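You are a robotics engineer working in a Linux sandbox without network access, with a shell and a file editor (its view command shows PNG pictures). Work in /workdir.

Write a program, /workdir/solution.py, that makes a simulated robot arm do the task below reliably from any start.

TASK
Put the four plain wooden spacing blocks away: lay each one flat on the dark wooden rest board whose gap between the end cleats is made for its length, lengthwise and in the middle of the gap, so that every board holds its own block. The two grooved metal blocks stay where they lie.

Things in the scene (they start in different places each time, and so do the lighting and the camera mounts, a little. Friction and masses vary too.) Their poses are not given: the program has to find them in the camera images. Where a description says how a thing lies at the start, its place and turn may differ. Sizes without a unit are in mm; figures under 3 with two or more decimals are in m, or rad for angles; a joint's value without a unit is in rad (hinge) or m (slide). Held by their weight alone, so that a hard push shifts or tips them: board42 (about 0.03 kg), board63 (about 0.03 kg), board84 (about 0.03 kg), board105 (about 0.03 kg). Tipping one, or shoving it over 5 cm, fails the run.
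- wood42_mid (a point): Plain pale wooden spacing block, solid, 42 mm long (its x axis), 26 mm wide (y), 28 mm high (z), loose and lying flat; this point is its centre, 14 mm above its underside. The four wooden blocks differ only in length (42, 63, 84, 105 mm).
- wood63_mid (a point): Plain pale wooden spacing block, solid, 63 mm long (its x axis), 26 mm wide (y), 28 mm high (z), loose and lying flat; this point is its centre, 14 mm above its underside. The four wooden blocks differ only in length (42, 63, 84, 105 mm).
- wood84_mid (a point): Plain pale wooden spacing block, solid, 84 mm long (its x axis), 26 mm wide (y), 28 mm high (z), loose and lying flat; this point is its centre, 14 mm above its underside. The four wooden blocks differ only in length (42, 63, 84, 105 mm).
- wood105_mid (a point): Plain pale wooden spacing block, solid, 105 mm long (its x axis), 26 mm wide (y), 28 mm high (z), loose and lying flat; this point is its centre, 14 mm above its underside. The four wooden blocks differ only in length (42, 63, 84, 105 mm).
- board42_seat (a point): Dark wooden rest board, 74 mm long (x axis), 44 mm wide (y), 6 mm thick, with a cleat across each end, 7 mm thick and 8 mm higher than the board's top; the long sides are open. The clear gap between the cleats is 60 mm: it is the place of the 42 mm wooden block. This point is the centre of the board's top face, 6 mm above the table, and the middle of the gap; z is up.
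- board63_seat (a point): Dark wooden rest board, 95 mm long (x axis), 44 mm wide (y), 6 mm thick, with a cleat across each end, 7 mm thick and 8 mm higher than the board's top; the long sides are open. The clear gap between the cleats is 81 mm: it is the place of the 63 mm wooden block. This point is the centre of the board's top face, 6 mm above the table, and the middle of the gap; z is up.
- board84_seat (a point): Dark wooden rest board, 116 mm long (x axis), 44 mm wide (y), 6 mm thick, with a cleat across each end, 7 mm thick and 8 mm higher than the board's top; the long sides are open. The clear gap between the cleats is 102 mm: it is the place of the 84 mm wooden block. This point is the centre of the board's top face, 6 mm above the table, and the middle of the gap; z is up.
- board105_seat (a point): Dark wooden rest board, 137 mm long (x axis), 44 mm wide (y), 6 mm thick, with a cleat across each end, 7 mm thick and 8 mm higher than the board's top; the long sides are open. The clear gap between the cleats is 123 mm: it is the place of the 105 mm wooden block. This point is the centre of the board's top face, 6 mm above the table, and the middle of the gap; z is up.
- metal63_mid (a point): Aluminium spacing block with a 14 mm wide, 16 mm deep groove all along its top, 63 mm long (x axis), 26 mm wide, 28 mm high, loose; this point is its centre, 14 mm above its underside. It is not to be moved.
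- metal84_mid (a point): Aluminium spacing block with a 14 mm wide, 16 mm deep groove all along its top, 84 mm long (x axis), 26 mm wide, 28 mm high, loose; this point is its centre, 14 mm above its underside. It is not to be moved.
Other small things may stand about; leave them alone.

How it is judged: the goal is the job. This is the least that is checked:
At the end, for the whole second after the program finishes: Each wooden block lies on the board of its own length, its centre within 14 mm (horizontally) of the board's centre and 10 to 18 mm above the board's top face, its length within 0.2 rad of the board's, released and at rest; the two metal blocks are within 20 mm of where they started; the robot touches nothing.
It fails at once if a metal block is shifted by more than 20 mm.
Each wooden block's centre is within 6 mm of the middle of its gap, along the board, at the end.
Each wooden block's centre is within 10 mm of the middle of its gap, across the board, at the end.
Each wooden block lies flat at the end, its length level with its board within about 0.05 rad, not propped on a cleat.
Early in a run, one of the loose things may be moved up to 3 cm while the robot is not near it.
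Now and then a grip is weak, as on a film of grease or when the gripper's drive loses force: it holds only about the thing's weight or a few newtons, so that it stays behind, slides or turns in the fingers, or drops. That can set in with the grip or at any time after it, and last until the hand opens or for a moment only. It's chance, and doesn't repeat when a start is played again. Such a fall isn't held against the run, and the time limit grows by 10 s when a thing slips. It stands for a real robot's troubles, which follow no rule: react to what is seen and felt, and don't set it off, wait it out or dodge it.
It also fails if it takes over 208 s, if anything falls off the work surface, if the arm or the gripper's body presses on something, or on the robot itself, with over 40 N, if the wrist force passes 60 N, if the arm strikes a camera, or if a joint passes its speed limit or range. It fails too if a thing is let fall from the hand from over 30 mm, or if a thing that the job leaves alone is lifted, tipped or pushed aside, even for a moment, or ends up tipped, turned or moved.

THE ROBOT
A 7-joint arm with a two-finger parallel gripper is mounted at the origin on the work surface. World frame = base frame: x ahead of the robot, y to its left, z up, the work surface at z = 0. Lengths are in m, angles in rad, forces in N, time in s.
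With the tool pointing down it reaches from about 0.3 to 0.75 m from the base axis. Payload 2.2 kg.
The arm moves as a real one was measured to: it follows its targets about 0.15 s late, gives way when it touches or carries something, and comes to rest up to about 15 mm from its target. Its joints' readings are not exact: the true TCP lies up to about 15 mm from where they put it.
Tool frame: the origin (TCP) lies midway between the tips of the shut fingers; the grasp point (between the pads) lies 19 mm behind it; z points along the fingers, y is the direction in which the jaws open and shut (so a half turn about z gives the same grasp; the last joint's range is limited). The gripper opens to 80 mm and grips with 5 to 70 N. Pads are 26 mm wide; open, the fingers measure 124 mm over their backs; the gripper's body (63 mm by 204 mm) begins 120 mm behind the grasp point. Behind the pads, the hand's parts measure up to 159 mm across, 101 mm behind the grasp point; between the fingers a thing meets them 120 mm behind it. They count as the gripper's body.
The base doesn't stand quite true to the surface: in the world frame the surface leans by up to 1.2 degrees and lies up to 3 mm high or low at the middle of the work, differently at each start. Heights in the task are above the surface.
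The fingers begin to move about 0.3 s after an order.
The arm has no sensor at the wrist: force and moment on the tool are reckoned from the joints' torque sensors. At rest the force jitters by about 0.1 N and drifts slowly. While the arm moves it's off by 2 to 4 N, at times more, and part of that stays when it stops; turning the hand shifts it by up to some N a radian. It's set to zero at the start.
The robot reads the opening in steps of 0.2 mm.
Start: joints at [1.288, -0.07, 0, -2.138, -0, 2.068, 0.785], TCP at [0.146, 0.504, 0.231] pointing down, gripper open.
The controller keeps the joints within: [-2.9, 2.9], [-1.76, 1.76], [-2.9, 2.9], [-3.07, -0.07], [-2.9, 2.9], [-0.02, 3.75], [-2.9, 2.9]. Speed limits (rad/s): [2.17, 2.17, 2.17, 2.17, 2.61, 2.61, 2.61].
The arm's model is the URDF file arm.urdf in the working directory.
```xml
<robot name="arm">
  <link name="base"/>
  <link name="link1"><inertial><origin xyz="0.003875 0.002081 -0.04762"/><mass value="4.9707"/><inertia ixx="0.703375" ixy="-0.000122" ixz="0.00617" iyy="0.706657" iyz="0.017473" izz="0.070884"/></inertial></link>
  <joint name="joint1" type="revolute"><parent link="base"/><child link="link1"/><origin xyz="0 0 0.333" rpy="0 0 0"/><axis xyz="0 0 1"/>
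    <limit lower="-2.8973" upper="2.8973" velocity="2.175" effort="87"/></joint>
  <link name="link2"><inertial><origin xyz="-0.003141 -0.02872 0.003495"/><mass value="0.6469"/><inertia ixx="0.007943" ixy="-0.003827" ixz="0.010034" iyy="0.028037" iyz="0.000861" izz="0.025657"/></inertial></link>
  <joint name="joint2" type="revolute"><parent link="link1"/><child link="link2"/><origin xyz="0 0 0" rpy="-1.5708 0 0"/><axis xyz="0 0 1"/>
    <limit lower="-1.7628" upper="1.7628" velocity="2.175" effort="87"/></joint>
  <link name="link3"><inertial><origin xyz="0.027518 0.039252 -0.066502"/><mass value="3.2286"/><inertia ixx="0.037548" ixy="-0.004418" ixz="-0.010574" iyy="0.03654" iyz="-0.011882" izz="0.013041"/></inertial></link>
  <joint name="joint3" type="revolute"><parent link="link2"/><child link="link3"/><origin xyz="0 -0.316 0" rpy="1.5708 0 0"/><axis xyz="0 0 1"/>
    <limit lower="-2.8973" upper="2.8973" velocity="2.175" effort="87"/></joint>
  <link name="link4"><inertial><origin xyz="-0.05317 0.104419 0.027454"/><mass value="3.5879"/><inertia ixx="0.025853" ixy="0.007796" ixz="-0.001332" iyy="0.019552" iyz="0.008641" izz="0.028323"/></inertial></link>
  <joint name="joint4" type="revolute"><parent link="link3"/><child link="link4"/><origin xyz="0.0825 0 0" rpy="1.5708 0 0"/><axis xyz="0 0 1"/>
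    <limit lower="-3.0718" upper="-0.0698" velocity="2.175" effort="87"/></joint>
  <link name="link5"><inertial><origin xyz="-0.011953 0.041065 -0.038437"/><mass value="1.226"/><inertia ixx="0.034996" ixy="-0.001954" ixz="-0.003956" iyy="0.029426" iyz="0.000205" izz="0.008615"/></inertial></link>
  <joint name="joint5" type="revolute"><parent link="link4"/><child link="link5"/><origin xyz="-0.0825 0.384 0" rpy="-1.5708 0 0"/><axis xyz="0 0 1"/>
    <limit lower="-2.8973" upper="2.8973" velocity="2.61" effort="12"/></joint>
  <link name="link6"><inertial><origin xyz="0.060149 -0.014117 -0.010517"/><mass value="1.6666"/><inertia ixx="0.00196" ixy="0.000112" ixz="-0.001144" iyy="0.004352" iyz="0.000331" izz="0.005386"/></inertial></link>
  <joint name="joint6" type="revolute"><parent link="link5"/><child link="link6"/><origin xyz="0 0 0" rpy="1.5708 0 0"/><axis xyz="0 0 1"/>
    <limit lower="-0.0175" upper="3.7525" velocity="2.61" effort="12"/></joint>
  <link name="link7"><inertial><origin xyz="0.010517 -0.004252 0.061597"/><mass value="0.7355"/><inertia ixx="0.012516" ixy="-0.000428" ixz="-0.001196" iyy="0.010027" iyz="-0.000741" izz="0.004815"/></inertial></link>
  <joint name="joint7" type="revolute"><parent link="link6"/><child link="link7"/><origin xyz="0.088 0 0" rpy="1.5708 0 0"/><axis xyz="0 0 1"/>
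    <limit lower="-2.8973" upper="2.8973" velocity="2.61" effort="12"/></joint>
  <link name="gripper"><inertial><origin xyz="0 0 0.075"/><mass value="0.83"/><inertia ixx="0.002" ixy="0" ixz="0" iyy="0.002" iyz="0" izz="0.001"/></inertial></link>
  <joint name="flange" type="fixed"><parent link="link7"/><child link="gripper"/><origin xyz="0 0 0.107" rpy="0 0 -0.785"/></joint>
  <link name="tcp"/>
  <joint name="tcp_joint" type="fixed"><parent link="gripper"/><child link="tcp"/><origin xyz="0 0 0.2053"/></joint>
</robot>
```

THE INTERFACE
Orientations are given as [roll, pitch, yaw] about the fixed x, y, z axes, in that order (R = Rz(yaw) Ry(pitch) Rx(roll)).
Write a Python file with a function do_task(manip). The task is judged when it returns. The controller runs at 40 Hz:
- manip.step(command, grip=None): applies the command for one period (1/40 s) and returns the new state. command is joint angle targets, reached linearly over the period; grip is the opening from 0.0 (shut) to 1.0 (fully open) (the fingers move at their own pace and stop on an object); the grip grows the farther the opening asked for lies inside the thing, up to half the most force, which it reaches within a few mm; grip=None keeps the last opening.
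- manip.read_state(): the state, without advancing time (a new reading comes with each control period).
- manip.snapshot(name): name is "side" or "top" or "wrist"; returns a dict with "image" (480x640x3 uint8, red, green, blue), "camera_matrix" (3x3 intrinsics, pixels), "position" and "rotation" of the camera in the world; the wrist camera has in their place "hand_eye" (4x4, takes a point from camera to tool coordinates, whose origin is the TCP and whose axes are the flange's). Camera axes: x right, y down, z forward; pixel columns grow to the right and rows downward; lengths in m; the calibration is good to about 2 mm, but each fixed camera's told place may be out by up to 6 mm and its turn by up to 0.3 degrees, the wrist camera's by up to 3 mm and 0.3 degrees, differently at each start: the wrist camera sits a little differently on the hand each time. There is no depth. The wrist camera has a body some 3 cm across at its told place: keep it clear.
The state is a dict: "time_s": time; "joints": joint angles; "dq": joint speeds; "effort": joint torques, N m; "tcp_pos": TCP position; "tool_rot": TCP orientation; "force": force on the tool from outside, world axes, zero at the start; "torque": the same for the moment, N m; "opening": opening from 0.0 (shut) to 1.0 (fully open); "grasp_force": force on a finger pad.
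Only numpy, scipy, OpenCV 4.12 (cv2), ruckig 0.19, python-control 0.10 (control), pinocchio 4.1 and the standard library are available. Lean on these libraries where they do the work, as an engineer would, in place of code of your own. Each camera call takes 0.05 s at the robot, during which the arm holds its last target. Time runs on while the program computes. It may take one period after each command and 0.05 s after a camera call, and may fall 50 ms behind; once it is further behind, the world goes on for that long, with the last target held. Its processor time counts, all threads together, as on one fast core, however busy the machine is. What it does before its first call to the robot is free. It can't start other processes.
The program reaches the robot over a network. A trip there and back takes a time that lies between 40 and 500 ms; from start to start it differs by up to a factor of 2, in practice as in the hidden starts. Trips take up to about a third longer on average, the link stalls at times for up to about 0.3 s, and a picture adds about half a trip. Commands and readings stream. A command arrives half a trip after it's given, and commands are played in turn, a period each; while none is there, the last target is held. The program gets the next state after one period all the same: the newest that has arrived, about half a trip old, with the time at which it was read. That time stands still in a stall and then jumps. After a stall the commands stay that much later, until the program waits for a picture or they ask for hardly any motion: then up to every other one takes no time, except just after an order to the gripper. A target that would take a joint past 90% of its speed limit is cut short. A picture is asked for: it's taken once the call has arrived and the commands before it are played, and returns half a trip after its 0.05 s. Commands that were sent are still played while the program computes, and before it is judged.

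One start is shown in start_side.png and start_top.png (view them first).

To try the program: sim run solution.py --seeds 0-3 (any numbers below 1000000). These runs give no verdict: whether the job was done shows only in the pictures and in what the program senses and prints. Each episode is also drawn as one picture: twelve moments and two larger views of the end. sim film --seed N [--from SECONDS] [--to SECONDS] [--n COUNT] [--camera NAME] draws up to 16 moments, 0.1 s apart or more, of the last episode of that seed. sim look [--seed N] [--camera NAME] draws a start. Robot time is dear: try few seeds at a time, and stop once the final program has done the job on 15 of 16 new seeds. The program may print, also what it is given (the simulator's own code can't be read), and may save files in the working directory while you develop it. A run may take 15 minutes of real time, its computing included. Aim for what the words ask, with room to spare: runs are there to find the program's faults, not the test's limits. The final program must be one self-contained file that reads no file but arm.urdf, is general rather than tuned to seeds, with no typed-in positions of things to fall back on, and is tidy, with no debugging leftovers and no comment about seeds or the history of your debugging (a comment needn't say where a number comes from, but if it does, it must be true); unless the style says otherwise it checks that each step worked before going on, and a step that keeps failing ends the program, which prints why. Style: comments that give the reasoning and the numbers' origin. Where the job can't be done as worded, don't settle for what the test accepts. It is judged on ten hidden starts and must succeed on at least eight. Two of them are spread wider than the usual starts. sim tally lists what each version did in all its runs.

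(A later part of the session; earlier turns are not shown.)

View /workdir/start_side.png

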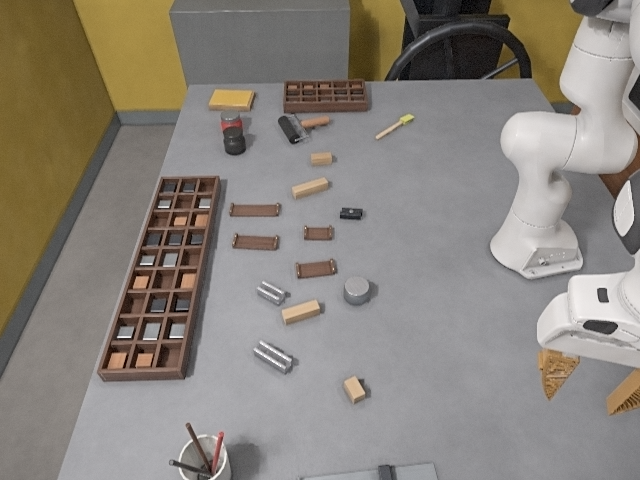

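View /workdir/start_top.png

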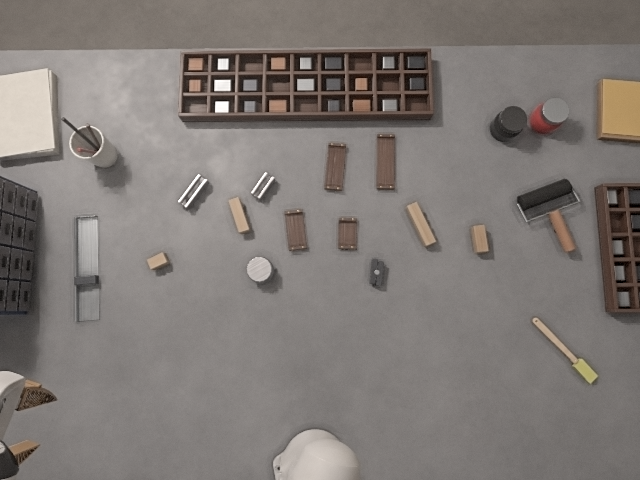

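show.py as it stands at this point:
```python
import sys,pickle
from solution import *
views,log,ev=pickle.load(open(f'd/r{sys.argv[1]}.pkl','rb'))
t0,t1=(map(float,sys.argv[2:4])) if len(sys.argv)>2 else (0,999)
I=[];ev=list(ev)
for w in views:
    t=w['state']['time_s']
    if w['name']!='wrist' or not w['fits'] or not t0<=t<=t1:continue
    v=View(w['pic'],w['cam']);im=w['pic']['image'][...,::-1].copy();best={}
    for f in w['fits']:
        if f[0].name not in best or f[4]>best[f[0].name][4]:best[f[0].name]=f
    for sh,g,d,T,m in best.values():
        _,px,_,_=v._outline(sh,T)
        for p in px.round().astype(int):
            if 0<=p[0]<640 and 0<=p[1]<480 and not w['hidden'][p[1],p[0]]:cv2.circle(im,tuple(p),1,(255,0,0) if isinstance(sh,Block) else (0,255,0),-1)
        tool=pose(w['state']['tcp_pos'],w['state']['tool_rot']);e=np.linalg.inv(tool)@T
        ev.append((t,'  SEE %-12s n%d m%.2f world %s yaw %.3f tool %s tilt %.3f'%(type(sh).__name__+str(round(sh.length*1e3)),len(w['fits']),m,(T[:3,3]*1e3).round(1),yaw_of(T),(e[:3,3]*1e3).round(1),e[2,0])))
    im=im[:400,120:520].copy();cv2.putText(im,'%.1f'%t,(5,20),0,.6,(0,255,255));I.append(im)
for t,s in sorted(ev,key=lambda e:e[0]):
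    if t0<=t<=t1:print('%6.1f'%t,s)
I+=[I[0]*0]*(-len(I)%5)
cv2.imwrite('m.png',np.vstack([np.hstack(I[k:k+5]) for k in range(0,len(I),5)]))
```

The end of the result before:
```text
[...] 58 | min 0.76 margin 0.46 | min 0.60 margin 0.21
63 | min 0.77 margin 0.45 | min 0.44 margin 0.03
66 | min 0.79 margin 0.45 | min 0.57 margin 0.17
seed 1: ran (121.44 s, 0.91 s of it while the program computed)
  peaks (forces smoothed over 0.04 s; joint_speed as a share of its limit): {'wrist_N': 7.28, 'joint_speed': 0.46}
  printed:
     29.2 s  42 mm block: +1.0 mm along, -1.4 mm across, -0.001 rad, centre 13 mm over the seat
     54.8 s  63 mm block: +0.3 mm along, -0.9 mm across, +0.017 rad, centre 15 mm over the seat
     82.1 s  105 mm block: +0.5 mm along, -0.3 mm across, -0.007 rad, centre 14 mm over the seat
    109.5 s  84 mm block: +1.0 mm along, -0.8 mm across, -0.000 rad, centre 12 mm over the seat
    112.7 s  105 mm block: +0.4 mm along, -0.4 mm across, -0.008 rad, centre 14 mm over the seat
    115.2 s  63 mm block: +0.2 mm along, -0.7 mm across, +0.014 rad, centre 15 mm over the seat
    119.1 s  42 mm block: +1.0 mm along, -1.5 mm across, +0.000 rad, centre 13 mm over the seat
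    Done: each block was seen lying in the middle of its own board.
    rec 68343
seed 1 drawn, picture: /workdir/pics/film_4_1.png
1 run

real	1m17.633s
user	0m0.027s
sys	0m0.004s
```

```bash
cd /workdir; python3 show.py 68343; python3 -c "
import cv2,numpy as np
I=[cv2.resize(cv2.imread(f'tops/{i}.png')[110:340,100:590],None,fx=2,fy=2) for i in (9,36,42,63,53,14)]
cv2.imwrite('z.png',np.vstack([np.hstack(I[k:k+2]) for k in (0,2,4)]))"
```

View /workdir/m.png

View /workdir/pics/film_4_1.png

View /workdir/z.png

```text
   4.7   SEE Block42      n1 m0.95 world [617.9  93.   14.1] yaw 0.235 tool [76.1 12.9 73.6] tilt -0.005
   7.4   SEE Block42      n1 m0.93 world [616.5  90.7  13.4] yaw 0.236 tool [ 0.8  0.9 23.2] tilt -0.004
   8.3 settle   0.6s err [1.3 0.6 0.5] rot [-4.  2. -1.] Fz 0.8 open 38.0 gf 0 None
   8.3 trim     1.0s err [1.3 0.6 0.5] rot [-4.  2. -1.] Fz 0.8 open 38.0 gf 0 None
  10.4 settle   0.6s err [-1.4  0.1  2.3] rot [-2. -4. -2.] Fz 1.4 open 38.0 gf 0 None
  10.4 lower    2.1s err [-1.4  0.1  2.3] rot [-2. -4. -2.] Fz 1.4 open 38.0 gf 0 True
  11.4 set_jaws 1.0s err [-1.3  0.1  2.3] rot [-2. -4. -2.] Fz 1.5 open 23.6 gf 35 None
  16.4   SEE Block42      n2 m0.72 world [ 308.2 -308.2   94.4] yaw 0.177 tool [ 0.5 -0.  -3.3] tilt 0.001
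  16.4   SEE Board74      n2 m0.81 world [ 387.5 -372.2    9.9] yaw 0.204 tool [67.5 77.3 80.9] tilt 0.002
  19.2   SEE Block42      n2 m0.70 world [ 387.6 -370.2   45.4] yaw 0.204 tool [ 0.5 -0.  -3.3] tilt 0.002
  19.2   SEE Board74      n2 m0.59 world [ 385.4 -373.7    9.8] yaw 0.204 tool [-2.4  3.  32.4] tilt 0.006
  20.1 settle   0.7s err [1.9 1.1 1.5] rot [-2.  4.  1.] Fz -1.3 open 23.6 gf 35 None
  21.1 settle   0.6s err [1.3 0.2 0.7] rot [-0.  3.  1.] Fz -1.4 open 23.6 gf 35 None
  21.1 trim     1.9s err [1.3 0.2 0.7] rot [-0.  3.  1.] Fz -1.4 open 23.6 gf 35 None
  22.8 settle   0.7s err [-0.8 -2.6  0.6] rot [ 7. -2.  2.] Fz 1.4 open 23.6 gf 35 None
  22.8 lower    1.6s err [-0.8 -2.6  0.6] rot [ 7. -2.  2.] Fz 1.4 open 23.6 gf 35 True
  23.7 settle   0.7s err [ 0.2 -0.5  0.7] rot [1. 2. 1.] Fz 0.4 open 23.6 gf 35 None
  23.7 trim     1.0s err [ 0.2 -0.5  0.7] rot [1. 2. 1.] Fz 0.4 open 23.6 gf 35 None
  25.1 settle   0.6s err [-0.2  0.6  3.1] rot [-2.  1. -1.] Fz 3.7 open 23.6 gf 35 None
  26.5 set_jaws 1.1s err [-0.3  0.7  2. ] rot [-2.  1. -1.] Fz -0.0 open 38.0 gf 0 None
  29.2   SEE Block42      n2 m0.94 world [ 384.4 -374.1   22.2] yaw 0.199 tool [66.6 -3.3 69.6] tilt 0.002
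  29.2   SEE Board74      n2 m0.86 world [ 383.  -373.     9.3] yaw 0.200 tool [65.6 -4.6 82.4] tilt -0.001
  31.8   SEE Block63      n1 m0.96 world [ 555.1 -305.4   18. ] yaw -0.577 tool [78.3  8.7 74.3] tilt 0.009
  34.3   SEE Block63      n1 m0.96 world [ 552.9 -307.1   17.2] yaw -0.577 tool [-1.2 -0.6 23.4] tilt -0.001
  35.3 settle   0.7s err [3.  0.3 0.6] rot [-6.  6. -3.] Fz 0.8 open 38.0 gf 0 None
  36.3 settle   0.7s err [ 1.9  0.8 -0.2] rot [-6.  3. -3.] Fz 1.1 open 38.0 gf 0 None
  36.3 trim     1.9s err [ 1.9  0.8 -0.2] rot [-6.  3. -3.] Fz 1.1 open 38.0 gf 0 None
  38.4 settle   0.6s err [-4.6  1.2  2.8] rot [-4. -9. -2.] Fz 0.3 open 38.0 gf 0 None
  38.4 lower    2.1s err [-4.6  1.2  2.8] rot [-4. -9. -2.] Fz 0.3 open 38.0 gf 0 True
  39.3 set_jaws 1.0s err [-4.5  1.2  2.8] rot [-4. -9. -1.] Fz 1.3 open 23.6 gf 35 None
  43.9   SEE Block63      n2 m0.95 world [529.  165.9  91.3] yaw -0.175 tool [ 3.3 -0.1 -1.9] tilt -0.013
  43.9   SEE Board95      n2 m0.80 world [613.8 203.7   5.9] yaw -0.142 tool [ 81.2 -52.5  82.3] tilt -0.012
  46.7   SEE Block63      n2 m0.95 world [608.9 203.   42.1] yaw -0.141 tool [ 3.6 -0.1 -2.5] tilt -0.019
  46.7   SEE Board95      n2 m0.69 world [613.7 200.7   5.9] yaw -0.138 tool [ 9.1  1.5 33.7] tilt -0.011
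  47.6 settle   0.6s err [-0.5 -1.5  2.2] rot [ 5. -3.  6.] Fz -0.2 open 23.6 gf 35 None
  47.6 trim     1.0s err [-0.5 -1.5  2.2] rot [ 5. -3.  6.] Fz -0.2 open 23.6 gf 35 None
  49.3 settle   0.6s err [-0.2  0.1  0.7] rot [ 4. -3.  8.] Fz 1.9 open 23.6 gf 35 None
  49.3 lower    1.7s err [-0.2  0.1  0.7] rot [ 4. -3.  8.] Fz 1.9 open 23.6 gf 35 True
  49.3 trim     0.0s err [-0.2  0.1  0.7] rot [ 4. -3.  8.] Fz 1.9 open 23.6 gf 35 None
  50.7 settle   0.7s err [-0.   0.   4.5] rot [-0.  0. -1.] Fz 6.8 open 23.6 gf 35 None
  52.1 set_jaws 1.0s err [-0.5  0.3  1.6] rot [-1. -0. -3.] Fz 3.1 open 38.0 gf 0 None
  54.8   SEE Block63      n2 m0.95 world [615.9 201.7  22.1] yaw -0.126 tool [64.9 -1.1 67. ] tilt 0.003
  54.8   SEE Board95      n2 m0.84 world [615.7 202.6   7.6] yaw -0.143 tool [64.6 -2.  81.5] tilt 0.002
  58.1   SEE Block105     n1 m0.96 world [ 422.  -118.7   16.6] yaw 1.371 tool [53.5  6.7 74.7] tilt 0.001
  60.7   SEE Block105     n1 m0.94 world [ 424.6 -117.2   16.6] yaw 1.372 tool [ 0.9  1.5 23.9] tilt -0.001
  61.6 settle   0.6s err [-1.2  3.2  1.3] rot [-9. -4. -6.] Fz -0.1 open 38.0 gf 0 None
  62.6 settle   0.7s err [-1.   0.1  0.4] rot [ 1. -3. -1.] Fz -0.9 open 38.0 gf 0 None
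  62.6 trim     2.0s err [-1.   0.1  0.4] rot [ 1. -3. -1.] Fz -0.9 open 38.0 gf 0 None
  64.7 settle   0.7s err [-0.4 -3.   1. ] rot [10. -1.  3.] Fz 3.4 open 38.0 gf 0 None
  64.7 lower    2.1s err [-0.4 -3.   1. ] rot [10. -1.  3.] Fz 3.4 open 38.0 gf 0 True
  65.6 set_jaws 0.9s err [-0.4 -2.8  1. ] rot [ 9. -1.  3.] Fz 4.1 open 23.8 gf 35 None
  69.3   SEE Block105     n2 m0.85 world [394.  -42.3  95.6] yaw 0.100 tool [ 1.2  0.  -5.5] tilt 0.021
  69.3   SEE Board137     n2 m0.80 world [462.7   9.8   7.5] yaw 0.138 tool [ 76.3 -44.6  81.5] tilt -0.011
  72.1   SEE Block105     n2 m0.91 world [458.6  11.1  42. ] yaw 0.140 tool [ 1.4  0.  -5.3] tilt 0.029
  72.1   SEE Board137     n2 m0.80 world [464.2   9.7   7.5] yaw 0.136 tool [ 7.1  2.2 29.1] tilt -0.005
  73.0 settle   0.6s err [1.8 0.9 1.4] rot [1. 1. 1.] Fz 0.5 open 23.8 gf 35 None
  73.0 trim     0.9s err [1.8 0.9 1.4] rot [1. 1. 1.] Fz 0.5 open 23.8 gf 35 None
  74.6 settle   0.6s err [-1.3  0.5  1.3] rot [ 2. -2.  2.] Fz -0.8 open 23.8 gf 35 None
  74.6 lower    1.6s err [-1.3  0.5  1.3] rot [ 2. -2.  2.] Fz -0.8 open 23.8 gf 35 True
  75.6 settle   0.6s err [-0.2 -0.5  0.6] rot [2. 1. 1.] Fz 1.7 open 23.8 gf 35 None
  75.6 trim     1.0s err [-0.2 -0.5  0.6] rot [2. 1. 1.] Fz 1.7 open 23.8 gf 35 None
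  77.0 settle   0.6s err [0.4 0.2 3.3] rot [1. 3. 2.] Fz 3.2 open 23.6 gf 35 None
  78.0 settle   0.6s err [1.2 0.3 7.2] rot [1. 6. 2.] Fz 5.4 open 23.6 gf 35 None
  79.4 set_jaws 1.0s err [1.3 0.2 2.1] rot [1. 6. 2.] Fz -1.4 open 38.0 gf 0 None
  82.1   SEE Block105     n2 m0.92 world [466.4   9.9  22.8] yaw 0.128 tool [66.3  0.1 69.3] tilt 0.008
  82.1   SEE Board137     n2 m0.83 world [465.8  10.1   9. ] yaw 0.135 tool [65.8 -0.2 83.1] tilt 0.004
  84.8   SEE Block84      n1 m0.95 world [ 681.6 -200.8   15.6] yaw -1.468 tool [79.2 -9.2 77.2] tilt 0.009
  87.4   SEE Block84      n1 m0.88 world [ 677.7 -200.8   14.5] yaw -1.465 tool [-3.   2.4 24.3] tilt 0.007
  88.4 settle   0.6s err [ 3.3 -3.5  0.3] rot [ 0.  9. -1.] Fz -0.7 open 38.0 gf 0 None
  89.4 settle   0.7s err [-0.1  0.3 -0.2] rot [-3.  0. -1.] Fz 1.5 open 38.0 gf 0 None
  89.4 trim     2.0s err [-0.1  0.3 -0.2] rot [-3.  0. -1.] Fz 1.5 open 38.0 gf 0 None
  91.5 settle   0.6s err [-3.   3.5  2.9] rot [-3. -1. -2.] Fz 1.9 open 38.0 gf 0 None
  91.5 lower    2.1s err [-3.   3.5  2.9] rot [-3. -1. -2.] Fz 1.9 open 38.0 gf 0 True
  92.4 set_jaws 0.9s err [-3.   3.3  3. ] rot [-2. -1. -2.] Fz 2.1 open 23.6 gf 35 None
  97.7   SEE Block84      n2 m0.92 world [489.3 357.6  93.8] yaw -0.096 tool [ 1.3  0.3 -2.4] tilt -0.009
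  97.7   SEE Board116     n2 m0.84 world [577.1 401.6   8.1] yaw -0.062 tool [ 84.8 -51.9  82.9] tilt -0.009
 100.4   SEE Block84      n2 m0.93 world [571.3 403.   44.1] yaw -0.069 tool [ 1.4  0.2 -2.5] tilt -0.001
 100.4   SEE Board116     n2 m0.80 world [577.5 397.9   8.1] yaw -0.065 tool [ 8.4  5.4 33.4] tilt -0.011
 101.4 settle   0.6s err [-0.3 -1.7  2.6] rot [10. -2.  4.] Fz -1.7 open 23.6 gf 35 None
 101.4 trim     1.0s err [-0.3 -1.7  2.6] rot [10. -2.  4.] Fz -1.7 open 23.6 gf 35 None
 103.1 settle   0.7s err [-0.9  1.7  0.5] rot [-4. -4. -2.] Fz 0.0 open 23.6 gf 35 None
 103.1 lower    1.7s err [-0.9  1.7  0.5] rot [-4. -4. -2.] Fz 0.0 open 23.6 gf 35 True
 104.1 settle   0.7s err [-0.1  0.5  0.3] rot [-2.  1. -3.] Fz -0.3 open 23.6 gf 35 None
 104.1 trim     1.0s err [-0.1  0.5  0.3] rot [-2.  1. -3.] Fz -0.3 open 23.6 gf 35 None
 105.5 settle   0.7s err [0.3 0.5 2.9] rot [-2.  1. -3.] Fz 3.2 open 23.6 gf 35 None
 106.8 set_jaws 1.0s err [0.2 0.4 2. ] rot [-2.  1. -3.] Fz 0.5 open 38.0 gf 0 None
 109.5   SEE Block84      n2 m0.94 world [580.1 399.3  21.6] yaw -0.066 tool [63.2 -0.9 68.3] tilt 0.006
 109.5   SEE Board116     n2 m0.84 world [579.1 400.1   9.1] yaw -0.065 tool [62.2 -1.8 80.8] tilt 0.004
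 112.7   SEE Block105     n2 m0.93 world [466.3   9.7  23. ] yaw 0.128 tool [62.9 -1.  69. ] tilt 0.003
 112.7   SEE Board137     n2 m0.82 world [465.8  10.    8.8] yaw 0.136 tool [62.5 -1.4 83.1] tilt 0.003
 115.2   SEE Block63      n2 m0.94 world [615.8 201.7  22.4] yaw -0.130 tool [60.1  2.3 69.2] tilt 0.016
 115.2   SEE Board95      n2 m0.84 world [615.6 202.4   7.6] yaw -0.144 tool [59.7  1.5 84. ] tilt 0.015
 119.1   SEE Block42      n2 m0.94 world [ 384.6 -374.2   23.3] yaw 0.200 tool [65.4 -2.9 67.8] tilt -0.001
 119.1   SEE Board74      n2 m0.85 world [ 383.3 -373.    10. ] yaw 0.199 tool [64.4 -4.3 81.1] tilt -0.003
 119.8 settle   0.7s err [ 1.4  4.2 -1.8] rot [-3. -7. -0.] Fz -1.2 open 38.0 gf 0 None
```

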